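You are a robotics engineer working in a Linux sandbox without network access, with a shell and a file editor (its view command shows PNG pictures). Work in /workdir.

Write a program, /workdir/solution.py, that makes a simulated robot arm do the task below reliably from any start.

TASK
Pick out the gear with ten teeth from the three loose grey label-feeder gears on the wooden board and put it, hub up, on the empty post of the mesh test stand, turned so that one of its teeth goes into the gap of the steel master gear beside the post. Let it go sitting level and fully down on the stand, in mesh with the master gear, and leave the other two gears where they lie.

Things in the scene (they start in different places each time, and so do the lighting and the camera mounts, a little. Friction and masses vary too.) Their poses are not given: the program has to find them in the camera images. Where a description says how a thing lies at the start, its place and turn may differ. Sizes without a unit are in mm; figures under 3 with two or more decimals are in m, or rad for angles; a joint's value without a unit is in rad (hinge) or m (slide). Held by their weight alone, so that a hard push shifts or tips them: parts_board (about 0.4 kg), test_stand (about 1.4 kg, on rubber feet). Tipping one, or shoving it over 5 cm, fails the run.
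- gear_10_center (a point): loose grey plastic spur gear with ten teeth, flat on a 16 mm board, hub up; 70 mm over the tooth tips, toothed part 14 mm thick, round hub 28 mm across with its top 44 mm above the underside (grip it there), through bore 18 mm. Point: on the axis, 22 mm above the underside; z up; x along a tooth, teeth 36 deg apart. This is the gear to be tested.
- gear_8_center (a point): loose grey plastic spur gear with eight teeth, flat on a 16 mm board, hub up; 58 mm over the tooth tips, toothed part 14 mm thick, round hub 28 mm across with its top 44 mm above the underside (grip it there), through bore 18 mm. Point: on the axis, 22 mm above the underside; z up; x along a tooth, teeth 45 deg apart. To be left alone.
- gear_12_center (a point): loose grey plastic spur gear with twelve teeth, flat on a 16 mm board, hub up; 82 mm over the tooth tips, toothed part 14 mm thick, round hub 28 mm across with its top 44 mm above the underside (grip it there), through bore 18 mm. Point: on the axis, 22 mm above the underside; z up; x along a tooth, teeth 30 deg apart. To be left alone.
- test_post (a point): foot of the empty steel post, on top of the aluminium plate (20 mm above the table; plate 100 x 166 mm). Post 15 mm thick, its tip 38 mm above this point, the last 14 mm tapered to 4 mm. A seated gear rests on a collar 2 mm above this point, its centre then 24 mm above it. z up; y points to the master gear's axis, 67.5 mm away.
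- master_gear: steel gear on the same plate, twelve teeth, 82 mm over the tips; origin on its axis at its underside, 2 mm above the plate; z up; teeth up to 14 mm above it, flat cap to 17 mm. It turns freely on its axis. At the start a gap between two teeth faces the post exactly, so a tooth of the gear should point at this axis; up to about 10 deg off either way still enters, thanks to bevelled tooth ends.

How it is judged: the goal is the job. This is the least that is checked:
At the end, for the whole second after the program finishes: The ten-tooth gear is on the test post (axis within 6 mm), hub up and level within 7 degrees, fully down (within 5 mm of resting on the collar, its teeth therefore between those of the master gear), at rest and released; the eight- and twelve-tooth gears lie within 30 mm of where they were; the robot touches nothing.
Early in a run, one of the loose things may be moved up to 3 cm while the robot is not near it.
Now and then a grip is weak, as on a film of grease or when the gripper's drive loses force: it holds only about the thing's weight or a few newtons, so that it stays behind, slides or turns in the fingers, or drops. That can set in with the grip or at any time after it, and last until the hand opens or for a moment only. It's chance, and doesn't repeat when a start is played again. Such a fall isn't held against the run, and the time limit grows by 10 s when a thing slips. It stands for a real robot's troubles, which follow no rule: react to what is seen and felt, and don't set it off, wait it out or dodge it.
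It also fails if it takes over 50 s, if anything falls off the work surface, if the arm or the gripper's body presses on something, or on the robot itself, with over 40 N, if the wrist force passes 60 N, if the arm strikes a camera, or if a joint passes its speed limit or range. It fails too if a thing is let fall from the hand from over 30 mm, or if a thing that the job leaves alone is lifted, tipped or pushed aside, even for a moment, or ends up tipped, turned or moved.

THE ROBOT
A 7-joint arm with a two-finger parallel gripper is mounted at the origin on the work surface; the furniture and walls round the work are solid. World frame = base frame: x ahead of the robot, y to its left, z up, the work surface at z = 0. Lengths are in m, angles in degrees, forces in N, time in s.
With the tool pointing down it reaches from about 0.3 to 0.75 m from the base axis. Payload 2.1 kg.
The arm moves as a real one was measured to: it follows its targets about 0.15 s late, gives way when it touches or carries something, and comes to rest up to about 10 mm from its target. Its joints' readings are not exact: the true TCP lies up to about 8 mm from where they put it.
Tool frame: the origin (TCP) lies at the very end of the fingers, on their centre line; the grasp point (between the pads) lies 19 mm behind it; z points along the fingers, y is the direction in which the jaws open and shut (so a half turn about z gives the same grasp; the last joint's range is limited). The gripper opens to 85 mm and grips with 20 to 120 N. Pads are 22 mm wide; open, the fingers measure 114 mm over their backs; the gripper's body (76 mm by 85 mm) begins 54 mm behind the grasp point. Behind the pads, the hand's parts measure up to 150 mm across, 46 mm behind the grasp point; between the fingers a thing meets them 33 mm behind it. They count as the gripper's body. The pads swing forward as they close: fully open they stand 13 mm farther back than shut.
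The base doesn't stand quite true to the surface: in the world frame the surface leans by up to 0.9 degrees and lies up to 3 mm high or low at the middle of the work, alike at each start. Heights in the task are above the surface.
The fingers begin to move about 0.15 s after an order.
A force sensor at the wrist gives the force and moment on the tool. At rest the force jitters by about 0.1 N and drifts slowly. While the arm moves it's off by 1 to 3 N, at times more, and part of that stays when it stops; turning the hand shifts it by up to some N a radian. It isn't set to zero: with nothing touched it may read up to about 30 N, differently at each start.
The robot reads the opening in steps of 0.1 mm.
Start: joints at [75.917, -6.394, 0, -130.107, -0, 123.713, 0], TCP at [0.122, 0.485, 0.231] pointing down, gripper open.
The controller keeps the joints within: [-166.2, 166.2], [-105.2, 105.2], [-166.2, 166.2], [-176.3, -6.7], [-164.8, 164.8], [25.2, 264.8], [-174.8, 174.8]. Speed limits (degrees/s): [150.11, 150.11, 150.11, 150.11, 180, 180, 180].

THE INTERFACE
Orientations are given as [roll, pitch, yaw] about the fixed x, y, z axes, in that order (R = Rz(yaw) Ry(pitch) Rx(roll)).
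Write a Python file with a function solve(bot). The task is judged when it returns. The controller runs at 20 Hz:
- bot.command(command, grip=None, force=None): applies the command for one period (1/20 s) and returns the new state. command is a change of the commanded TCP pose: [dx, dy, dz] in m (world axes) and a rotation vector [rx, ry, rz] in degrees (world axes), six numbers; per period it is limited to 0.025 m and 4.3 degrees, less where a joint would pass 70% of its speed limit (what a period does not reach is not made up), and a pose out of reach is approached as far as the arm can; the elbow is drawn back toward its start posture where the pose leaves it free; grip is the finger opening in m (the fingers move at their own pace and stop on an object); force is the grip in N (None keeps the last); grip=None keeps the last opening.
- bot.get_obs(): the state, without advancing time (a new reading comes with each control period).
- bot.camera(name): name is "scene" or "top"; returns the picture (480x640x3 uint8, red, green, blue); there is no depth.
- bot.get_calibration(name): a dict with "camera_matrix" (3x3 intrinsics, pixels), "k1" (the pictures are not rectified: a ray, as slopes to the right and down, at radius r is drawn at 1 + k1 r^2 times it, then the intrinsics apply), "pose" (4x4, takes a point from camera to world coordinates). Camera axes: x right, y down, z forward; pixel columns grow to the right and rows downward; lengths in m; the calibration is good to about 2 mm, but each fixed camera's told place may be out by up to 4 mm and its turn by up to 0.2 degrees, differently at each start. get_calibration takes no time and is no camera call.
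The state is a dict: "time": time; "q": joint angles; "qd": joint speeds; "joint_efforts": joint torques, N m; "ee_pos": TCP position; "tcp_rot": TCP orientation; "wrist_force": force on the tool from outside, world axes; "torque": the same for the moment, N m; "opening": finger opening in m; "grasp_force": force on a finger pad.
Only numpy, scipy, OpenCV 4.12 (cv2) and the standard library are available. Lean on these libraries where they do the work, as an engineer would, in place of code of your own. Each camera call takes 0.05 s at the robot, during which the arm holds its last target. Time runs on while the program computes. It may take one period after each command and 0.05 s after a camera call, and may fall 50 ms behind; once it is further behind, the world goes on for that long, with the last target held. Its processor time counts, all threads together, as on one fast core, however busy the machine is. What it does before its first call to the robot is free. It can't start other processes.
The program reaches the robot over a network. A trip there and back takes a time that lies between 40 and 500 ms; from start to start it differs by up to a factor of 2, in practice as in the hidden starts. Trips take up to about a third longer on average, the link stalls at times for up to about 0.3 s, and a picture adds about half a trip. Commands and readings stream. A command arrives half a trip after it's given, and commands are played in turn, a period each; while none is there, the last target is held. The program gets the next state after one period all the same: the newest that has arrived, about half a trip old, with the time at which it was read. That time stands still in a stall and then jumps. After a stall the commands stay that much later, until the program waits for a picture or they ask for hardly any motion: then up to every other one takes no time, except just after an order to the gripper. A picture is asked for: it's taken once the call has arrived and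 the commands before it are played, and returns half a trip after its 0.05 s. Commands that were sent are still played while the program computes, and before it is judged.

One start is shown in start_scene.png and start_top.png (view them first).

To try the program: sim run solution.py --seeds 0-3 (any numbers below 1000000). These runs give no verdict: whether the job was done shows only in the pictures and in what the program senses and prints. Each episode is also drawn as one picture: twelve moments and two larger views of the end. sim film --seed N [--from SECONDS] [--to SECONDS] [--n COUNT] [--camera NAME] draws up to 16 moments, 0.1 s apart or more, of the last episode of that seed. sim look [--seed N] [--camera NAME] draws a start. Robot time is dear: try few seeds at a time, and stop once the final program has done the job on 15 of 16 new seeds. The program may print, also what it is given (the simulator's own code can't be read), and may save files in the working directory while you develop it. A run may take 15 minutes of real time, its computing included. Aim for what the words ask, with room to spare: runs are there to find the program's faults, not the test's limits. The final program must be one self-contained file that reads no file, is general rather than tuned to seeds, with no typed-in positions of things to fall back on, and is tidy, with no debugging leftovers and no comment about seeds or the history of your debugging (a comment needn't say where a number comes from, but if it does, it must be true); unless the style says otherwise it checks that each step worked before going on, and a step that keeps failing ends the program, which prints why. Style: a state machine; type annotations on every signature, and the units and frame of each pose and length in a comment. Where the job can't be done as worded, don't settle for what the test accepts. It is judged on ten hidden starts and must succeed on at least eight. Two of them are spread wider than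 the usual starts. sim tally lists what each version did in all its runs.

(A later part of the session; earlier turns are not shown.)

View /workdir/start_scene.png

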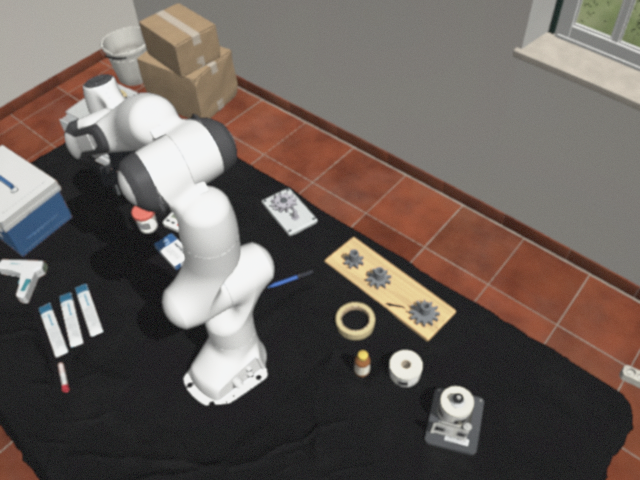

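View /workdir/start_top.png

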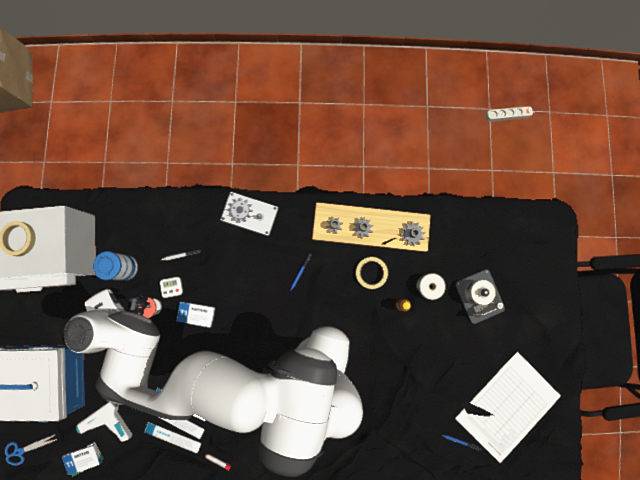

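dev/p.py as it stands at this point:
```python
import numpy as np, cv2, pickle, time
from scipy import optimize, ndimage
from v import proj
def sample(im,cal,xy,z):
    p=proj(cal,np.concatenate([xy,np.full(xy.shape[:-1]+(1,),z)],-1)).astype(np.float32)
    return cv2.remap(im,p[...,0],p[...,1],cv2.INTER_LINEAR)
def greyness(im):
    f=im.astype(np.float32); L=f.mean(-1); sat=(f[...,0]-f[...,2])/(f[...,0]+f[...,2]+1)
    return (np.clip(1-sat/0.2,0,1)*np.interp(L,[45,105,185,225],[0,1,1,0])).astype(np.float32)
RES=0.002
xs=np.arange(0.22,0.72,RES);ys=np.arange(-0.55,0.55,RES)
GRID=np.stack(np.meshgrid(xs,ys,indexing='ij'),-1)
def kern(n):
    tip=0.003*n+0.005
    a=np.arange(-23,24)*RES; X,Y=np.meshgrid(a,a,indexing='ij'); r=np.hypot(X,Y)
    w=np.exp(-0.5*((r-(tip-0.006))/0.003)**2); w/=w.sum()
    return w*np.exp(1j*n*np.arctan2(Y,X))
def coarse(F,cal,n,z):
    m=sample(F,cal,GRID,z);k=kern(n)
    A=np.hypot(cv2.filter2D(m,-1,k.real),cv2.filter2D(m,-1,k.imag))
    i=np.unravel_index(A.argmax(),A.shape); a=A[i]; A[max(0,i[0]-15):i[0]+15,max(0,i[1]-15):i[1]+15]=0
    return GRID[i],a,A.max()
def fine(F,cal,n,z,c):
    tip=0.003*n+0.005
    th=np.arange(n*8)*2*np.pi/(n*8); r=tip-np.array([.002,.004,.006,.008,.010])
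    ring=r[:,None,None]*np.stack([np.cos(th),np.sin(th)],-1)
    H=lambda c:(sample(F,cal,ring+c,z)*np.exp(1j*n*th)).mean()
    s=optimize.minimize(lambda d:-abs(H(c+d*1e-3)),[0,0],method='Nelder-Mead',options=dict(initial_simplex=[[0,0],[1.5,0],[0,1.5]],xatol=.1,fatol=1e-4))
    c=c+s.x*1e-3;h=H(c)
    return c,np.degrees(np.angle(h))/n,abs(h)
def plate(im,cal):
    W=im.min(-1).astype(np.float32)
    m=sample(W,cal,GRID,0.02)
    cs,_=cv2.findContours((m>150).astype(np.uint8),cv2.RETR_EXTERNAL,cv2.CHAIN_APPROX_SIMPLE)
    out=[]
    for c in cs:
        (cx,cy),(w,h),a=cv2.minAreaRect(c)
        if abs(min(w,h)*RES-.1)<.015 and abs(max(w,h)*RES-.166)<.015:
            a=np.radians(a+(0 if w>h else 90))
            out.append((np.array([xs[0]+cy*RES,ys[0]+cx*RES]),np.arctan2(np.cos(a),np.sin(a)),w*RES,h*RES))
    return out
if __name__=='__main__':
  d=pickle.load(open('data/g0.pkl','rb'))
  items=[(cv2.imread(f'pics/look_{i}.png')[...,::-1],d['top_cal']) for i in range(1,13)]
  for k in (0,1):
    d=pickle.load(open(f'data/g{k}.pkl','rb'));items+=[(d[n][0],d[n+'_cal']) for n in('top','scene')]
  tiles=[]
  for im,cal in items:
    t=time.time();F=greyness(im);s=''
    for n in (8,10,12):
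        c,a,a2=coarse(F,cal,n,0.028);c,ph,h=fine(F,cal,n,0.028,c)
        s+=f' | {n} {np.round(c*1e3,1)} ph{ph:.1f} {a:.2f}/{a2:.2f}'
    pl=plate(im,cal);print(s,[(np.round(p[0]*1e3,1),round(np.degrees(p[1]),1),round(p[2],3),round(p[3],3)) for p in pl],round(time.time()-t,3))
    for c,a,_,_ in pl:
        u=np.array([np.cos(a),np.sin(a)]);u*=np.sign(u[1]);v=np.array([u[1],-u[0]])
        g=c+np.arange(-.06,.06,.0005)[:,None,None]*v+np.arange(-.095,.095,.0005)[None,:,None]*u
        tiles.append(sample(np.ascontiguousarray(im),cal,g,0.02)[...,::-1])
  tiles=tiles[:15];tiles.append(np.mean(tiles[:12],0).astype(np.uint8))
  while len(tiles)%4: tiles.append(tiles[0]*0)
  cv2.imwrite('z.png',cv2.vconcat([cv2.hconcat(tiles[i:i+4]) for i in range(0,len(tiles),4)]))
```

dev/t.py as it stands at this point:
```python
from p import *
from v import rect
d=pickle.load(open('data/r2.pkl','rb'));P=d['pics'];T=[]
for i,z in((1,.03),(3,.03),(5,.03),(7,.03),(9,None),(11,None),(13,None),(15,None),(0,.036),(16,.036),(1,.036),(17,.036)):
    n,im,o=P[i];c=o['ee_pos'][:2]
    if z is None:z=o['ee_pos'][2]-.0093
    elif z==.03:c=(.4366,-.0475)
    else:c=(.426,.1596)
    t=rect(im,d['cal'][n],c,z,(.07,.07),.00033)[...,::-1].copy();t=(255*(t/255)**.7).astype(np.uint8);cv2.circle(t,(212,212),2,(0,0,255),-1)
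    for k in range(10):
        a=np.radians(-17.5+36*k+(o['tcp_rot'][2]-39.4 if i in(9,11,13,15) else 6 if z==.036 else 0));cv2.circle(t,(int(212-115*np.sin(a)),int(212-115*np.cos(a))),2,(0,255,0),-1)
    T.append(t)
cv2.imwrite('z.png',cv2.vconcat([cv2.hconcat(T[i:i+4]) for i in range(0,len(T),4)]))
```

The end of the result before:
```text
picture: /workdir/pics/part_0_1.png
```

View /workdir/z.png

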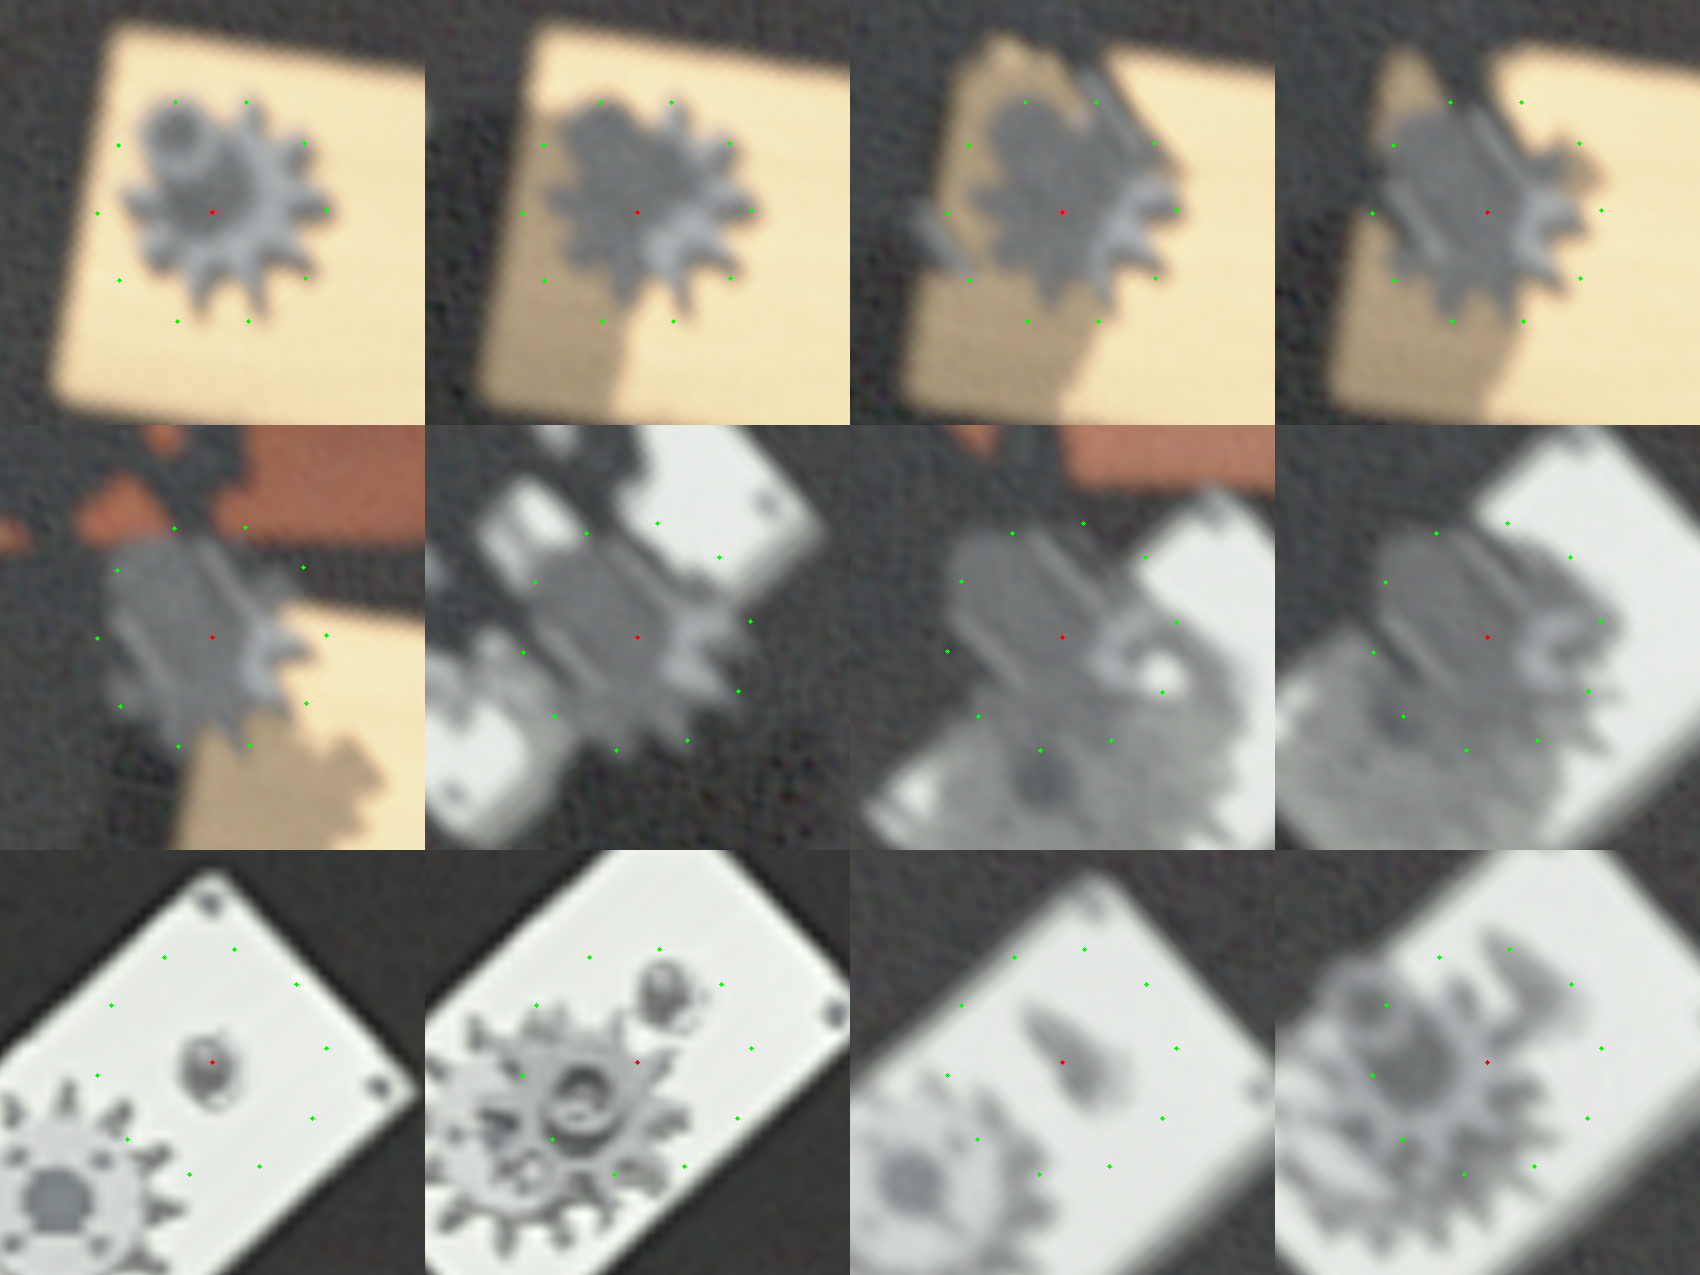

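```bash
cd /workdir; cat > solution.py <<'E'
"""Put the ten-tooth gear on the post of the test stand, in mesh with the master gear.

The top camera finds the gears and the stand. The scene camera, which sees under the
hand, follows the gear through the grasp. The wrist force guides it down the post.

Lengths are in m, angles in degrees, forces in N, times in s. Positions and azimuths
are in the world frame (azimuths about z, from x) unless a comment says otherwise.
"""
from __future__ import annotations

from collections import Counter
from dataclasses import dataclass, replace
from enum import Enum, auto
from typing import Any, Callable

import cv2
import numpy as np
from scipy.optimize import least_squares

Array = np.ndarray

# Gears: radii about the axis and heights above the underside, m.
TARGET = 10
TIP_RADIUS = {8: 0.029, 10: 0.035, 12: 0.041}
TOOTH_DEPTH = 0.012
TOOTH_HEIGHT = 0.014
HUB_RADIUS = 0.014
HUB_HEIGHT = 0.044

# Heights above the work surface, m.
BOARD_Z = 0.016
PLATE_Z = 0.020
SEAT_Z = 0.022  # underside of a seated gear and of the master gear
MASTER_CAP_Z = 0.039
CARRY_Z = 0.088  # underside of the carried gear: clear of the hubs and the post

# Stand frame (origin at the plate's centre, first axis toward the master gear), m.
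PLATE_HALF = np.array([0.083, 0.050])
POST_ALONG = -0.039
MASTER_ALONG = POST_ALONG + 0.0675

# Hand.
GRIP_HEIGHT = 0.023  # m, fingertips above the gear's underside
OPEN_WIDE = 0.058  # m, opening on the way down to the hub
OPEN_NARROW = 0.046  # m, opening that lets go beside the master gear
FINGER_THICKNESS = 0.015  # m
PAD_HALF_WIDTH = 0.011  # m
GRIP_FORCE = 70.0  # N

PERIOD = 0.05  # s
MAX_TRIES = 4  # of any one step


# ---------------------------------------------------------------- geometry

def unit(azimuth: float | Array) -> Array:
    """Horizontal unit vector(s) at an azimuth in degrees."""
    return np.stack([np.cos(np.radians(azimuth)), np.sin(np.radians(azimuth))], -1)


def azimuth_of(xy: Array) -> float:
    return float(np.degrees(np.arctan2(xy[1], xy[0])))


def axes(azimuth: float) -> Array:
    """Rows are the axes of a turned frame: local @ axes is a world vector."""
    return unit(np.array([azimuth, azimuth + 90.0]))


def wrap(angle: float, period: float = 360.0) -> float:
    return (angle + period / 2) % period - period / 2


def grid(centre: Array, half: tuple[int, int], step: float) -> Array:
    """World xy (m) of a raster with rows along x and columns along y; half is in cells."""
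    cells = np.mgrid[-half[0]:half[0] + 1, -half[1]:half[1] + 1]
    return centre + step * np.moveaxis(cells, 0, -1)


def vertex(before: float, at: float, after: float) -> float:
    """Offset, in samples, of the peak of the parabola through three samples."""
    return float(np.clip(0.5 * (after - before) / max(2 * at - before - after, 1e-9), -0.5, 0.5))


@dataclass(frozen=True)
class Gear:
    teeth: int
    xy: Array  # m, world, its axis
    z: float  # m, its underside above the work surface
    phase: float = 0.0  # deg, azimuth of a tooth
    score: float = 0.0  # correlation of picture and model


@dataclass(frozen=True)
class Stand:
    xy: Array  # m, world, the plate's centre
    heading: float  # deg, azimuth from the post to the master gear

    @property
    def post(self) -> Array:
        return self.xy + POST_ALONG * unit(self.heading)

    @property
    def master(self) -> Array:
        return self.xy + MASTER_ALONG * unit(self.heading)


# ---------------------------------------------------------------- vision

class View:
    """One picture with its calibration."""

    def __init__(self, image: Array, calibration: dict[str, Any]) -> None:
        self.pose = np.asarray(calibration["pose"])  # camera to world, m
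        self.matrix = np.asarray(calibration["camera_matrix"])
        self.k1 = calibration["k1"]
        red, green, blue = cv2.split(image.astype(np.float32))
        self.light = (red + green + blue) / 3
        self.warmth = (red - blue) / (red + blue + 1)  # high on wood, also in shadow

    def sample(self, channel: Array, xy: Array, z: float) -> Array:
        """A channel's values at a 2-D array of world points xy (m) at height z (m)."""
        rotation, origin = self.pose[:3, :3], self.pose[:3, 3]
        rays = (xy - origin[:2]) @ rotation[:2] + (z - origin[2]) * rotation[2]
        slopes = rays[..., :2] / rays[..., 2:]
        slopes *= 1 + self.k1 * (slopes[..., :1] ** 2 + slopes[..., 1:] ** 2)
        pixels = slopes * np.diag(self.matrix)[:2] + self.matrix[:2, 2]
        return cv2.remap(channel, pixels.astype(np.float32), None, cv2.INTER_LINEAR)

    def slant(self, xy: Array, z: float) -> Array:
        """How far a point at (xy, z) seems to shift in world xy per unit of extra height."""
        return (xy - self.pose[:2, 3]) / (self.pose[2, 3] - z)

    def grey(self) -> Array:
        """1 on lit grey plastic, 0 on wood, black cloth and the bright plate."""
        brightness = np.clip(np.minimum((self.light - 45) / 50, (215 - self.light) / 40), 0, 1)
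        return brightness * np.clip(1 - self.warmth / 0.2, 0, 1)

    def white(self) -> Array:
        """1 on the plate, lit or shaded, 0 on cloth and wood."""
        return np.clip((self.light - 60) / 60, 0, 1) * np.clip(2 - self.warmth / 0.08, 0, 1)

    def not_wood(self, xy: Array) -> Array:
        """Higher on a gear than on the board round the world point xy (m), whatever the shadows."""
        around = self.sample(self.warmth, grid(xy, (15, 15), 0.004), BOARD_Z)
        wood = around[around > 0.07]
        return -np.clip(self.warmth, -0.05, float(np.percentile(wood, 40)) if wood.size else 0.2)


WORK_CENTRE = np.array([0.46, 0.0])  # m, world: middle of the searched part of the arm's reach
WORK_HALF = np.array([0.26, 0.62])  # m


def gear_silhouette(teeth: int, phase: float, slant: Array, half: int) -> Array:
    """A gear as a camera sees it, on a 1 mm raster in the plane halfway up the teeth."""
    tip = TIP_RADIUS[teeth]
    radial = tip - TOOTH_DEPTH * np.array([1, 0.45, 0, 0, 0.45, 1])
    sideways = np.array([-0.0042, -0.0036, -0.0014, 0.0014, 0.0036, 0.0042])
    tooth = np.column_stack([radial, sideways])  # m, tooth frame
    rim = np.vstack([tooth @ axes(phase + 360 * k / teeth) for k in range(teeth)])
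    hub = HUB_RADIUS * unit(np.arange(0.0, 360.0, 15.0))
    layers = [(rim, z) for z in np.linspace(0, TOOTH_HEIGHT, 6)]
    layers += [(hub, z) for z in np.linspace(TOOTH_HEIGHT, HUB_HEIGHT, 6)]
    size = 2 * half + 1
    canvas = np.zeros((3 * size, 3 * size), np.uint8)
    for outline, z in layers:
        cells = 3 * (1000 * (outline + slant * (z - TOOTH_HEIGHT / 2)) + half) + 1
        cv2.fillPoly(canvas, [np.rint(cells[:, ::-1]).astype(np.int32)], 255)
    small = cv2.resize(canvas, (size, size), interpolation=cv2.INTER_AREA)
    return cv2.GaussianBlur(small.astype(np.float32) / 255, (0, 0), 2.2)


def fit_gear(view: View, channel: Array, guess: Gear, reach: float,
             facing: float = 0.0, spread: float = 180.0) -> Gear:
    """Best match of the gear's silhouette within reach (m) of the guess.

    Only the teeth within spread (deg) of the azimuth facing are compared.
    """
    tip = TIP_RADIUS[guess.teeth]
    half, margin = round(1000 * tip) + 8, round(1000 * reach)
    z = guess.z + TOOTH_HEIGHT / 2
    patch = view.sample(channel, grid(guess.xy, (half + margin,) * 2, 0.001), z)
    offsets = grid(np.zeros(2), (half, half), 0.001)
    radius = np.linalg.norm(offsets, axis=-1)
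    mask = ((radius > tip - 0.018) & (radius < tip + 0.008)
            & (offsets @ unit(facing) >= radius * np.cos(np.radians(spread)) - 1e-9))
    steps, pitch = 12, 360 / guess.teeth
    scores, places = [], []
    for k in range(steps):
        model = gear_silhouette(guess.teeth, pitch * k / steps, view.slant(guess.xy, z), half)
        match = cv2.matchTemplate(patch, model, cv2.TM_CCOEFF_NORMED, mask=mask.astype(np.uint8))
        match = np.where(np.abs(match) <= 1, match, 0)
        i, j = np.add(np.unravel_index(match[1:-1, 1:-1].argmax(), (2 * margin - 1,) * 2), 1)
        scores.append(float(match[i, j]))
        places.append(np.array([i + vertex(*match[i - 1:i + 2, j]), j + vertex(*match[i, j - 1:j + 2])]))
    best = int(np.argmax(scores))
    step = vertex(scores[best - 1], scores[best], scores[(best + 1) % steps])
    toward = np.clip(places[(best + int(np.sign(step))) % steps] - places[best], -2, 2)
    place = places[best] + abs(step) * toward
    return replace(guess, xy=guess.xy + 0.001 * (place - margin),
                   phase=pitch * (best + step) / steps, score=scores[best])


def tooth_wave(view: View, channel: Array, teeth: int, xy: Array, z: float) -> complex:
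    """The channel's harmonic at the tooth count on a ring round the world point (xy, z), m."""
    angles = np.arange(8 * teeth) * 45.0 / teeth
    radii = TIP_RADIUS[teeth] - np.array([0.003, 0.005, 0.007, 0.009])
    ring = view.sample(channel, xy + radii[:, None, None] * unit(angles), z)
    return complex((ring * np.exp(1j * teeth * np.radians(angles))).mean())


def support_height(view: View, xy: Array, stand: Stand) -> float:
    """Height (m) of what a gear at the world point xy (m) lies on."""
    if np.linalg.norm(xy - stand.post) < 0.007:
        return SEAT_Z
    if np.linalg.norm(xy - stand.master) < TIP_RADIUS[12] + TIP_RADIUS[TARGET] - TOOTH_DEPTH:
        return MASTER_CAP_Z
    if np.all(np.abs(axes(stand.heading) @ (xy - stand.xy)) < PLATE_HALF):
        return PLATE_Z
    ring = xy + 0.046 * unit(np.arange(0.0, 360.0, 10.0))[None]
    on_wood = (view.sample(view.warmth, ring, BOARD_Z) > 0.1) & (view.sample(view.light, ring, BOARD_Z) > 90)
    return BOARD_Z if on_wood.mean() > 0.45 else 0.0


def find_gears(view: View, stand: Stand) -> dict[int, Gear]:
    """The loose gears by tooth count: candidates from the tooth harmonic, checked by silhouette."""
    step, grey = 0.002, view.grey()
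    points = grid(WORK_CENTRE, tuple(np.rint(WORK_HALF / step).astype(int)), step)
    raster = view.sample(grey, points, BOARD_Z + TOOTH_HEIGHT)
    offsets = grid(np.zeros(2), (22, 22), step)
    radius, angle = np.linalg.norm(offsets, axis=-1), np.arctan2(offsets[..., 1], offsets[..., 0])
    gears = {}
    for teeth, tip in TIP_RADIUS.items():
        ring = np.exp(-0.5 * ((radius - tip + 0.006) / 0.003) ** 2)
        wave = ring / ring.sum() * np.exp(1j * teeth * angle)
        strength = np.hypot(cv2.filter2D(raster, -1, wave.real), cv2.filter2D(raster, -1, wave.imag))
        strength[np.linalg.norm(points - stand.master, axis=-1) < 0.02] = 0
        fits = []
        for _ in range(3):
            i, j = np.unravel_index(strength.argmax(), strength.shape)
            cv2.circle(strength, (int(j), int(i)), 12, 0, -1)
            guess = Gear(teeth, points[i, j], support_height(view, points[i, j], stand))
            channel = view.not_wood(guess.xy) if guess.z == BOARD_Z else grey
            fits.append(fit_gear(view, channel, guess, 0.006))
        gears[teeth] = max(fits, key=lambda gear: gear.score)
    # A fit of the wrong tooth count to a gear always scores below the right one.
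    return {teeth: gear for teeth, gear in gears.items()
            if gear.score > 0.6 and not any(
                other.score > gear.score and np.linalg.norm(other.xy - gear.xy) < 0.025
                for other in gears.values())}


def fit_plate(view: View, guess: Stand) -> Stand | None:
    """Fit the plate's outline to the bright-to-dark edges near the guess; None if too few show."""
    sides = [(axis, sign, along) for axis in (0, 1) for sign in (-1, 1)
             for along in np.arange(0.008 - PLATE_HALF[1 - axis], PLATE_HALF[1 - axis] - 0.006, 0.004)]
    axis, sign, along = (np.array(column) for column in zip(*sides))
    normals = np.eye(2)[axis] * sign[:, None]  # stand frame
    outline = normals * PLATE_HALF + np.eye(2)[1 - axis] * along[:, None]  # m, stand frame
    stand = guess
    for reach in (0.010, 0.005):
        depth = np.linspace(-reach, reach, 41)  # m, outward from the outline
        local = outline[:, None] + depth[:, None] * normals[:, None]
        profile = view.sample(view.light, stand.xy + local @ axes(stand.heading), PLATE_Z)
        inside, outside = profile.max(1), profile[:, -1]
        seen = (outside < 90) & (inside > outside + 60)
        if min(seen[axis == 0].mean(), seen[axis == 1].mean()) < 0.35:
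            return None
        bright = profile > (inside + outside)[:, None] / 2
        edge = depth[::-1][bright[:, ::-1].argmax(1)]
        moment = outline[:, 0] * normals[:, 1] - outline[:, 1] * normals[:, 0]
        design = np.column_stack([normals, moment, np.ones(len(edge))])[seen]
        fit = least_squares(lambda x: design @ x - 1000 * edge[seen], np.zeros(4), loss="cauchy")
        stand = Stand(stand.xy + 0.001 * fit.x[:2] @ axes(stand.heading),
                      stand.heading + float(np.degrees(0.001 * fit.x[2])))
    return stand if np.sum(np.abs(fit.fun) < 2.0) > 0.5 * len(edge) else None


def find_stand(view: View, last: Stand | None) -> Stand | None:
    """Find the stand near its last pose or, without one, anywhere in reach."""
    step, half = 0.004, 26
    if last is None:
        centre, extent, headings = WORK_CENTRE, WORK_HALF, np.arange(0.0, 180.0, 4.0)
    else:
        centre, extent, headings = last.xy, np.full(2, 0.045), last.heading + np.arange(-24.0, 25.0, 4.0)
    points = grid(centre, tuple(np.rint(extent / step).astype(int) + half), step)
    raster = view.sample(view.white(), points, PLATE_Z)
    offsets = grid(np.zeros(2), (half, half), step)
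    candidates = []
    for heading in headings:
        outward = (np.abs(offsets @ axes(heading).T) - PLATE_HALF).max(-1)
        band = -outward * np.exp(-0.5 * (outward / 0.004) ** 2)
        match = cv2.matchTemplate(raster, band.astype(np.float32), cv2.TM_CCORR)
        i, j = np.unravel_index(match.argmax(), match.shape)
        candidates.append((match[i, j], Stand(points[i + half, j + half], float(heading))))
    stand = fit_plate(view, max(candidates, key=lambda candidate: candidate[0])[1])
    if stand is None or last is not None:
        return stand
    ends = (stand, Stand(stand.xy, stand.heading + 180.0))
    return max(ends, key=lambda end: abs(master_wave(view, end)))


def master_wave(view: View, stand: Stand) -> complex:
    return tooth_wave(view, -view.light, 12, stand.master, SEAT_Z + 0.011)


def meshing_phase(view: View, stand: Stand) -> float:
    """Azimuth (deg) at which a tooth of the target gear fits the master gear as it stands."""
    master_tooth = np.degrees(np.angle(master_wave(view, stand))) / 12
    gap_turn = wrap(master_tooth + 15.0 - (stand.heading + 180.0), 30.0)
    return stand.heading - gap_turn * 12 / TARGET


def finger_clearance(gear: Gear, yaw: float, others: list[Gear]) -> float:
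    """Least gap (m), seen from above, between the open fingers and the other gears' teeth."""
    hand = np.array([PAD_HALF_WIDTH, OPEN_WIDE / 2 + FINGER_THICKNESS])  # m, tool frame
    return min((float(np.linalg.norm(np.maximum(np.abs(axes(yaw) @ (other.xy - gear.xy)) - hand, 0)))
                - TIP_RADIUS[other.teeth] for other in others), default=1.0)


# ---------------------------------------------------------------- motion

class Arm:
    """Streams commands, with the tool pointing down, and keeps the commanded pose."""

    def __init__(self, bot: Any) -> None:
        self.bot = bot
        self.state = bot.get_obs()
        self.target = self.position.copy()  # m, world, commanded TCP
        self.target_yaw = self.yaw  # deg, commanded azimuth of the tool's x axis
        self.force_zero = np.zeros(3)  # N, world

    @property
    def position(self) -> Array:
        """TCP as the joints read it, m, world."""
        return np.asarray(self.state["ee_pos"])

    @property
    def yaw(self) -> float:
        return float(self.state["tcp_rot"][2])

    @property
    def force(self) -> Array:
        """Force on the tool since the last tare, N, world."""
        return np.asarray(self.state["wrist_force"]) - self.force_zero

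    @property
    def holding(self) -> bool:
        return abs(self.state["opening"] - 2 * HUB_RADIUS) < 0.006

    def look(self, camera: str) -> View:
        return View(self.bot.camera(camera), self.bot.get_calibration(camera))

    def step(self, shift: Array, turn: float = 0.0, grip: float | None = None) -> None:
        """One period: shift (m, world) and turn (deg about z) the target; grip is an opening, m."""
        self.state = self.bot.command([*shift, 0.0, 0.0, turn], grip=grip, force=GRIP_FORCE)
        self.target = self.target + shift
        self.target_yaw += turn

    def wait(self, seconds: float, grip: float | None = None) -> None:
        for _ in range(round(seconds / PERIOD)):
            self.step(np.zeros(3), grip=grip)
            grip = None

    def tare(self) -> None:
        readings = []
        for _ in range(4):
            self.wait(PERIOD)
            readings.append(self.state["wrist_force"])
        self.force_zero = np.mean(readings, axis=0)

    def move(self, goal: Array, yaw: float | None = None, speed: float = 0.42) -> None:
        """Take the target to goal (m, world) on an arc round the base; speed is the peak, m/s."""
        start, end = (np.array([np.linalg.norm(p[:2]), azimuth_of(p), p[2]]) for p in (self.target, goal))
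        start_yaw = self.target_yaw
        turn = 0.0 if yaw is None else yaw - start_yaw
        length = np.linalg.norm((end - start) * [1, np.radians(max(start[0], end[0])), 1])
        seconds = max(np.pi / 2 * length / speed, np.sqrt(length / 0.25), abs(turn) / 40, 0.2)
        for share in 0.5 - 0.5 * np.cos(np.linspace(0, np.pi, int(seconds / PERIOD) + 2)[1:]):
            radius, azimuth, z = start + share * (end - start)
            self.step(np.append(radius * unit(azimuth), z) - self.target,
                      start_yaw + share * turn - self.target_yaw)

    def rise_to(self, z: float, speed: float = 0.15) -> None:
        """Straight up or down to the world height z (m)."""
        self.move(np.append(self.target[:2], z), speed=speed)

    def steer(self, xy: Array) -> Array:
        """One period's correction (m, world) that works off the arm's sideways error from xy (m)."""
        return np.clip(0.1 * (xy - self.position[:2]), -0.001, 0.001)

    def centre(self, xy: Array) -> None:
        """Hold the height and bring the TCP over the world point xy (m)."""
        self.wait(0.25)
        for _ in range(30):
            if np.linalg.norm(xy - self.position[:2]) < 0.0015:
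                return
            self.step(np.append(self.steer(xy), 0.0))

    def lower(self, xy: Array, z: float) -> bool:
        """Go down over xy to the height z (m, world). False if something is touched first."""
        for _ in range(120):
            above = self.position[2] - z
            if self.force[2] > 6.0:
                return False
            if above < 0.001:
                break
            self.step(np.append(self.steer(xy), -np.clip(0.075 * above, 0.0003, 0.003)))
        return True

    def sink_step(self, force: float) -> float:
        """One period's change of height (m) that works toward a contact force (N)."""
        if self.force[2] < 0.35 * force:
            return -0.00012 * force
        return float(np.clip(0.00007 * (self.force[2] - force), -0.001, 0.001))

    def press(self, xy: Array | None, steer_above: float, floor: float) -> None:
        """Go down until the load is blocked, or to the world height floor (m).

        Above the height steer_above (m) the TCP is held over xy (m); below it gives way sideways.
        """
        heights: list[float] = []
        for _ in range(160):
            sideways = self.force[:2]
            if xy is not None and self.position[2] > steer_above:
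                shift = self.steer(xy)
            else:
                shift = 0.00008 * sideways * max(0.0, 1 - 1.2 / max(np.linalg.norm(sideways), 1e-6))
            self.step(np.append(shift, self.sink_step(11.0)))
            heights.append(self.position[2])
            blocked = len(heights) > 7 and heights[-8] - heights[-1] < 0.0005 and self.force[2] > 8.0
            if blocked or heights[-1] < floor or not self.holding:
                return

    def unload(self) -> None:
        """Take the pressure off, so that the hand doesn't plunge when it opens."""
        self.rise_to(min(self.position[2], self.target[2] + 0.001 * max(self.force[2], 0.0)))
        self.wait(0.2)


# ---------------------------------------------------------------- the job

class State(Enum):
    SURVEY = auto()
    APPROACH = auto()
    GRASP = auto()
    LIFT = auto()
    CARRY = auto()
    INSERT = auto()
    FEEL_FOR_POST = auto()
    FEEL_FOR_GAP = auto()
    PUT_BACK = auto()
    RELEASE = auto()
    WITHDRAW = auto()
    DONE = auto()


class JobFailed(Exception):
    """A step kept failing."""


class Job:
    """The state machine: each state's method does its step, checks it and names the next state.

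    Poses of things are in the world frame as the top camera tells it.
    """

    def __init__(self, bot: Any) -> None:
        self.arm = Arm(bot)
        self.home, self.home_yaw = self.arm.target.copy(), self.arm.yaw  # m, deg: clear of both views
        self.failures: Counter[str] = Counter()
        self.stand: Stand | None = None
        self.mesh_phase = 0.0  # deg, azimuth that a tooth must have on the post
        self.gear = Gear(TARGET, np.zeros(2), 0.0)  # the target where it lies or was picked up
        self.others: list[Gear] = []
        self.scene_offsets: dict[int, Array] = {}  # m, world: scene camera's reading minus top camera's
        self.before_grasp: Gear | None = None  # the scene camera's fit to the teeth that face it
        self.facing = 0.0  # deg, azimuth from the gear to the scene camera
        self.hand_offset = np.zeros(2)  # m, world: TCP reading minus the held gear's axis
        self.grip_height = GRIP_HEIGHT  # m, TCP reading above the held gear's underside
        self.tooth_in_hand = 0.0  # deg, azimuth of a tooth minus the tool's yaw
        self.placed = False

    def run(self) -> None:
        steps: dict[State, Callable[[], State]] = {
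            State.SURVEY: self.survey, State.APPROACH: self.approach, State.GRASP: self.grasp,
            State.LIFT: self.lift, State.CARRY: self.carry, State.INSERT: self.insert,
            State.FEEL_FOR_POST: self.feel_for_post, State.FEEL_FOR_GAP: self.feel_for_gap,
            State.PUT_BACK: self.put_back, State.RELEASE: self.release, State.WITHDRAW: self.withdraw,
        }
        state = State.SURVEY
        while state is not State.DONE:
            self.say(state.name)
            state = steps[state]()

    def say(self, text: str) -> None:
        print(f"{self.arm.state['time']:5.1f} s  {text}")

    def retry(self, reason: str, state: State) -> State:
        """Count a failure and go on with the state, unless this failure keeps coming."""
        self.failures[reason] += 1
        if self.failures[reason] >= MAX_TRIES:
            raise JobFailed(f"{reason} ({MAX_TRIES} times)")
        self.say(reason)
        return state

    @property
    def above_seat(self) -> float:
        """How far (m) the held gear is above its seated height."""
        return float(self.arm.position[2] - self.grip_height - SEAT_Z)

    @property
    def over_post(self) -> Array:
        """TCP reading (m, world xy) at which the held gear is on the post's axis."""
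        return self.stand.post + self.hand_offset

    def survey(self) -> State:
        """With the arm out of the way, find everything and see whether the job is done."""
        top, scene = self.arm.look("top"), self.arm.look("scene")
        stand = find_stand(top, self.stand)
        if stand is None:
            return self.retry("the test stand is not seen", State.SURVEY)
        self.stand = stand
        if self.placed and self.is_seated(top, scene):
            self.say("the gear sits on the post, in mesh")
            return State.DONE
        gears = find_gears(top, stand)
        if TARGET not in gears:
            return self.retry("no ten-tooth gear is seen lying flat", State.SURVEY)
        self.scene_offsets = {}
        for gear in gears.values():
            if gear.z == BOARD_Z and (seen := self.sight(scene, gear, 0.018)) is not None:
                self.scene_offsets[gear.teeth] = seen.xy - gear.xy
        self.gear = gears.pop(TARGET)
        self.others = list(gears.values())
        self.facing = azimuth_of(scene.pose[:2, 3] - self.gear.xy)
        self.mesh_phase = meshing_phase(top, stand)
        self.placed = False
        return State.APPROACH

    def is_seated(self, top: View, scene: View) -> bool:
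        gear = fit_gear(top, top.grey(), Gear(TARGET, self.stand.post, SEAT_Z), 0.012,
                        self.stand.heading + 180.0, 130.0)
        print(gear, gear.xy - self.stand.post, wrap(gear.phase - meshing_phase(top, self.stand), 36))
        return gear.score > 0.6 and np.linalg.norm(gear.xy - self.stand.post) < 0.005

    def sight(self, scene: View, guess: Gear, reach: float, spread: float = 130.0) -> Gear | None:
        """The scene camera's fit to a gear on the board within reach (m) of the guess."""
        facing = azimuth_of(scene.pose[:2, 3] - guess.xy)
        seen = fit_gear(scene, scene.not_wood(guess.xy), guess, reach, facing, spread)
        return seen if seen.score > 0.75 else None

    def follow(self, scene: View, gear: Gear) -> Gear | None:
        """The gear where the scene camera shows it now; None if it has left its place."""
        if gear.teeth not in self.scene_offsets:
            return gear
        offset = self.scene_offsets[gear.teeth]
        seen = self.sight(scene, replace(gear, xy=gear.xy + offset), 0.036)
        if seen is None:
            return None
        turned = abs(wrap(seen.phase - gear.phase, 360 / gear.teeth)) > 3.0
        return replace(gear, xy=seen.xy - offset, phase=seen.phase if turned else gear.phase)

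    def grasp_yaw(self) -> float:
        """Tool yaw (deg): jaws across the scene camera's line of sight, as far as neighbours allow."""
        yaws = wrap(self.facing + 180.0) + np.array([0, 15, -15, 30, -30, 45, -45, 60, -60, 75])
        return float(max(yaws, key=lambda yaw: min(finger_clearance(self.gear, yaw, self.others), 0.006)))

    def approach(self) -> State:
        """Hover over the gear and look again, in case something has been moved."""
        arm = self.arm
        hover_z = CARRY_Z + GRIP_HEIGHT + 0.01
        arm.wait(PERIOD, grip=OPEN_WIDE)
        arm.move(np.append(self.gear.xy + self.hand_offset, hover_z), self.grasp_yaw())
        arm.wait(0.2)
        scene = arm.look("scene")
        gear = self.follow(scene, self.gear)
        if gear is None:
            return self.retry("the gear is no longer where it was seen", State.WITHDRAW)
        self.gear = gear
        self.others = [self.follow(scene, other) or other for other in self.others]
        self.before_grasp = None
        if TARGET in self.scene_offsets:
            guess = replace(gear, xy=gear.xy + self.scene_offsets[TARGET])
            self.before_grasp = self.sight(scene, guess, 0.005, 65.0)
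        arm.move(np.append(gear.xy + self.hand_offset, hover_z - 0.02), self.grasp_yaw())
        return State.GRASP

    def grasp(self) -> State:
        """Close on the hub and note how the gear sits in the hand."""
        arm, gear = self.arm, self.gear
        xy = gear.xy + self.hand_offset
        arm.centre(xy)
        arm.tare()
        if not arm.lower(xy, gear.z + GRIP_HEIGHT):
            if arm.position[2] > gear.z + HUB_HEIGHT - 0.006:
                return self.retry("the fingers landed on top of something", State.WITHDRAW)
            arm.rise_to(arm.position[2] + 0.008)
            arm.wait(0.3)
        arm.wait(0.8, grip=0.0)
        if not arm.holding or arm.state["grasp_force"] < GRIP_FORCE / 2:
            return self.retry("the fingers have no firm hold of the hub", State.RELEASE)
        xy, phase = gear.xy, gear.phase
        if self.before_grasp is not None:
            held = self.sight(arm.look("scene"), self.before_grasp, 0.014, 65.0)
            if held is not None:
                jaws = unit(arm.yaw + 90.0)
                xy = xy + jaws * (jaws @ (held.xy - self.before_grasp.xy))
                print('held', held.score, self.before_grasp.score, axes(arm.yaw) @ (held.xy - self.before_grasp.xy), wrap(held.phase - self.before_grasp.phase, 36))
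        self.gear = replace(gear, xy=xy)
        self.hand_offset = arm.position[:2] - xy
        self.grip_height = arm.position[2] - gear.z
        self.tooth_in_hand = phase - arm.yaw
        print('grip', self.hand_offset, self.grip_height, arm.state['opening'])
        return State.LIFT

    def lift(self) -> State:
        """Raise the gear, and look where the stand is now."""
        arm = self.arm
        arm.rise_to(CARRY_Z + self.grip_height + 0.004)
        arm.wait(0.3)
        for _ in range(MAX_TRIES):
            if not arm.holding:
                return self.retry("the gear slipped out of the hand", State.WITHDRAW)
            if self.gear.z > BOARD_Z:  # picked off the stand, which was surveyed just before
                return State.CARRY
            top = arm.look("top")
            stand = find_stand(top, self.stand)
            if stand is not None:
                print('stand', stand.post - self.stand.post, stand.heading - self.stand.heading, self.mesh_phase - self.stand.heading)
                self.mesh_phase += stand.heading - self.stand.heading
                self.stand = stand
                return State.CARRY
            swing = np.copysign(10.0, azimuth_of(arm.target) - azimuth_of(self.stand.xy))
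            arm.move(np.append(arm.target[:2] @ axes(swing), arm.target[2]))
            arm.wait(0.3)
        return self.retry("the test stand is hidden or gone", State.PUT_BACK)

    def carry(self) -> State:
        """Bring the gear over the post with a tooth toward the master gear's gap."""
        arm = self.arm
        turn = wrap(self.mesh_phase - self.tooth_in_hand - arm.target_yaw, 360 / TARGET)
        arm.move(np.append(self.over_post, arm.target[2]), arm.target_yaw + turn, speed=0.3)
        arm.centre(self.over_post)
        if not arm.holding:
            return self.retry("the gear slipped out of the hand", State.WITHDRAW)
        arm.tare()
        return State.INSERT

    def press_home(self, xy: Array | None) -> None:
        """Press the gear down the post, steering for the TCP reading xy (m, world) above its tip."""
        seated = SEAT_Z + self.grip_height
        self.arm.press(xy, steer_above=seated + 0.034, floor=seated - 0.012)
        print('press', self.above_seat, self.arm.position[:2] - self.over_post, self.arm.force, self.arm.state['tcp_rot'])

    def insert(self) -> State:
        """Lower the gear; the height at which it stops tells what it has met."""
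        self.press_home(self.over_post)
        if not self.arm.holding or self.above_seat < 0.007:
            return State.RELEASE
        return State.FEEL_FOR_GAP if self.above_seat < 0.026 else State.FEEL_FOR_POST

    def feel_for_post(self) -> State:
        """The gear rests on the post's tip: slide it in a spiral until the bore finds the post."""
        arm = self.arm
        arm.unload()
        start = arm.position.copy()
        last = np.zeros(2)
        for tick in range(150):
            offset = min(0.004 + 0.00012 * tick, 0.0008 * tick, 0.016) * unit(6.5 * tick)
            arm.step(np.append(offset - last, arm.sink_step(5.0)))
            last = offset
            if not arm.holding:
                return State.RELEASE
            if arm.position[2] < start[2] - 0.003 or np.linalg.norm(arm.force[:2]) > 9.0:
                arm.move(np.append(arm.position[:2], arm.target[2]))
                self.press_home(None)
                if self.above_seat < 0.007:
                    return State.RELEASE
                if self.above_seat < 0.026:
                    return State.FEEL_FOR_GAP
                break
        return self.retry("the bore did not find the post", State.PUT_BACK)

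    def feel_for_gap(self) -> State:
        """Tooth rests on tooth: ease off, turn the gear and press again."""
        arm = self.arm
        for turn in (13.0, -26.0):
            arm.rise_to(arm.position[2] + 0.008)
            arm.wait(0.2)
            arm.move(arm.target, arm.target_yaw + turn)
            self.press_home(None)
            if not arm.holding or self.above_seat < 0.007:
                break
        # If it still seems high, it may have slid in the fingers: the cameras decide.
        return State.RELEASE

    def put_back(self) -> State:
        """Set the gear down where it was picked up, to start afresh."""
        arm = self.arm
        arm.rise_to(CARRY_Z + self.grip_height)
        xy = self.gear.xy + self.hand_offset
        arm.move(np.append(xy, arm.target[2]), speed=0.3)
        arm.centre(xy)
        arm.tare()
        arm.press(xy, steer_above=0.0, floor=self.gear.z + self.grip_height - 0.01)
        return State.RELEASE

    def release(self) -> State:
        arm = self.arm
        arm.unload()
        arm.wait(0.5, grip=OPEN_NARROW)
        if arm.state["opening"] < OPEN_NARROW - 0.005:
            return self.retry("the hand does not open", State.RELEASE)
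        return State.WITHDRAW

    def withdraw(self) -> State:
        """Rise clear and go where the arm hides nothing."""
        self.arm.rise_to(CARRY_Z + GRIP_HEIGHT + 0.02, speed=0.2)
        self.arm.move(self.home, self.home_yaw)
        self.arm.wait(0.1)
        self.placed = True
        return State.SURVEY


def solve(bot: Any) -> None:
    try:
        Job(bot).run()
    except JobFailed as failure:
        print(f"Giving up: {failure}")
E
cat > dev/t.py <<'E'
import sys,pickle,time;sys.path.insert(0,'.')
from solution import *
np.set_printoptions(precision=1,suppress=True)
d=pickle.load(open('data/g0.pkl','rb'))
for i in range(1,13):
    t=time.time();v=View(cv2.imread(f'pics/look_{i}.png')[...,::-1],d['top_cal']);s=find_stand(v,None);t1=time.time();g=find_gears(v,s)
    f=fit_gear(v,-v.light,Gear(12,s.master,SEAT_Z+.004),.006)
    print(s.post*1e3,round(s.heading,1),'mesh',round(meshing_phase(v,s)-s.heading,1),round(abs(master_wave(v,s))),axes(s.heading)@(f.xy-s.master)*1e3,[(n,x.xy*1e3,round(x.phase,1),round(x.score,2)) for n,x in g.items()],round(t1-t,2),round(time.time()-t1,2))
d=pickle.load(open('data/r2.pkl','rb'));s=None
for n,im,o in d['pics']:
    v=View(im,d['cal'][n])
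    if n=='top':
        s2=find_stand(v,s);s=s or s2;print(o['time'],s2 and (s2.post*1e3,s2.heading))
    elif o['time']<10:
        for sp in (130,65):
            g=Gear(10,np.array([.4366,-.0475]),.016);t=time.time()
            print(' scene',o['time'],sp,fit_gear(v,v.not_wood(g.xy),g,.036 if sp>100 else .014,azimuth_of(v.pose[:2,3]-g.xy),sp).__repr__() if 0 else (lambda f:(f.xy*1e3,f.phase,f.score))(fit_gear(v,v.not_wood(g.xy),g,.036 if sp>100 else .014,azimuth_of(v.pose[:2,3]-g.xy),sp)),time.time()-t)
E
python3 dev/t.py | sed 's/np.float64//g;s/array//g'
```

```text
[424.1 257.5] 73.7 mesh 0.2 30 [-1.3  0.4] [(8, ([ 418.3, -265.3]), 6.6, 0.95), (10, ([ 394.6, -369.1]), 20.6, 0.95), (12, ([ 441.4, -118.4]), 20.4, 0.96)] 0.06 0.38
[454.5 181.9] 134.2 mesh 0.1 21 [2.3 1.8] [(8, ([ 417.9, -289.8]), 20.1, 0.95), (10, ([470.8, -26.3]), 19.5, 0.95), (12, ([ 442.3, -156.1]), 26.1, 0.96)] 0.05 0.36
[408.7 274.6] 80.5 mesh -0.5 18 [-4.   0.5] [(8, ([ 477.1, -282.1]), 13.2, 0.95), (10, ([ 435. , -141.8]), 3.9, 0.96), (12, ([417.6, -41.6]), 17.5, 0.96)] 0.05 0.37
[406.  177.9] 110.6 mesh 0.2 30 [-0.5  1.2] [(8, ([ 419. , -384.8]), 23.1, 0.95), (10, ([ 445. , -160.4]), 2.0, 0.95), (12, ([ 434.9, -262.4]), 9.7, 0.95)] 0.05 0.38
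[431.  200.3] 79.7 mesh -0.0 30 [-0.4  1.1] [(8, ([440.3,  16.5]), 1.3, 0.95), (10, ([423. , -93.1]), 20.4, 0.95), (12, ([ 456.4, -224.8]), 12.5, 0.94)] 0.05 0.37
[442.6 231.2] 91.9 mesh 0.0 29 [-0.5  1.3] [(8, ([443.3, -37.3]), 36.6, 0.94), (10, ([423.4,  74.7]), 2.1, 0.94), (12, ([ 449. , -172.3]), 24.8, 0.93)] 0.05 0.37
[461.5 201. ] 95.5 mesh -0.1 23 [-0.5  2. ] [(8, ([ 433.7, -328.8]), 11.7, 0.94), (10, ([ 453.3, -208.3]), 10.9, 0.93), (12, ([450.9, -82.3]), 5.0, 0.94)] 0.05 0.37
[459.8 360.3] 88.4 mesh 0.1 32 [-1.   1.2] [(8, ([ 491.8, -247.9]), 22.6, 0.95), (10, ([449.2,  -0.2]), 12.3, 0.96), (12, ([ 466.8, -132.1]), -0.5, 0.96)] 0.05 0.37
[406.7 164.7] 124.1 mesh 0.0 28 [-0.5  1.6] [(8, ([ 442.2, -350.2]), 23.7, 0.92), (10, ([ 415.2, -104.5]), 19.8, 0.94), (12, ([ 428.4, -236.8]), -0.9, 0.92)] 0.05 0.36
[436.9 194.1] 121.4 mesh 0.1 26 [0.4 2.1] [(8, ([ 433.3, -113.8]), 11.7, 0.97), (10, ([ 462.8, -203.9]), 18.9, 0.96), (12, ([434.5,   0.3]), 26.0, 0.96)] 0.05 0.37
[443.4 193.3] 84.0 mesh 0.1 27 [-0.3  1.1] [(8, ([ 405. , -339.4]), 12.3, 0.95), (10, ([ 460.6, -111.7]), 12.6, 0.94), (12, ([ 433.8, -219.4]), 17.7, 0.95)] 0.05 0.37
[417.3 221.9] 74.3 mesh -0.9 14 [-3.7  2. ] [(8, ([ 421. , -208.4]), 16.4, 0.96), (10, ([ 408.3, -304.8]), 25.7, 0.95), (12, ([420.9, -73.5]), 20.5, 0.96)] 0.05 0.36
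0.1333 (([426.1, 159.5]), 132.68890828682615)
 scene 0.3 130 (([447. , -46.8]), 18.11399549289729, 0.8931687474250793) 0.05133700370788574
 scene 0.3 65 (([448.8, -46.2]), 16.36595293806013, 0.9484595060348511) 0.03553009033203125
4.95 (([449.1, 149.6]), 132.69576180775536)
 scene 5.1167 130 (([446.6, -46.6]), 18.720851128987274, 0.8972744345664978) 0.047669410705566406
 scene 5.1167 65 (([448.3, -45.8]), 17.417236015474668, 0.9501525163650513) 0.034902095794677734
8.1917 (([449.1, 149.6]), 132.7247528223684)
 scene 8.3583 130 (([448.1, -47.6]), 15.964024522048227, 0.9050087332725525) 0.04875946044921875
 scene 8.3583 65 (([448.2, -45.7]), 17.800552310232405, 0.9581987261772156) 0.0343475341796875
9.7417 (([449.1, 149.6]), 132.70148034254296)
 scene 9.9 130 (([441.4, -39.3]), 17.651579912338498, 0.8870470523834229) 0.04929471015930176
 scene 9.9 65 (([443.6, -38.2]), 17.03237101023223, 0.9593897461891174) 0.03534197807312012
12.975 (([449.1, 149.6]), 132.74115843842213)
17.0167 (([449.1, 149.5]), 132.66569656062896)
20.25 None
23.6833 None
27.8083 (([450.6, 148.7]), 132.77229032070008)
```

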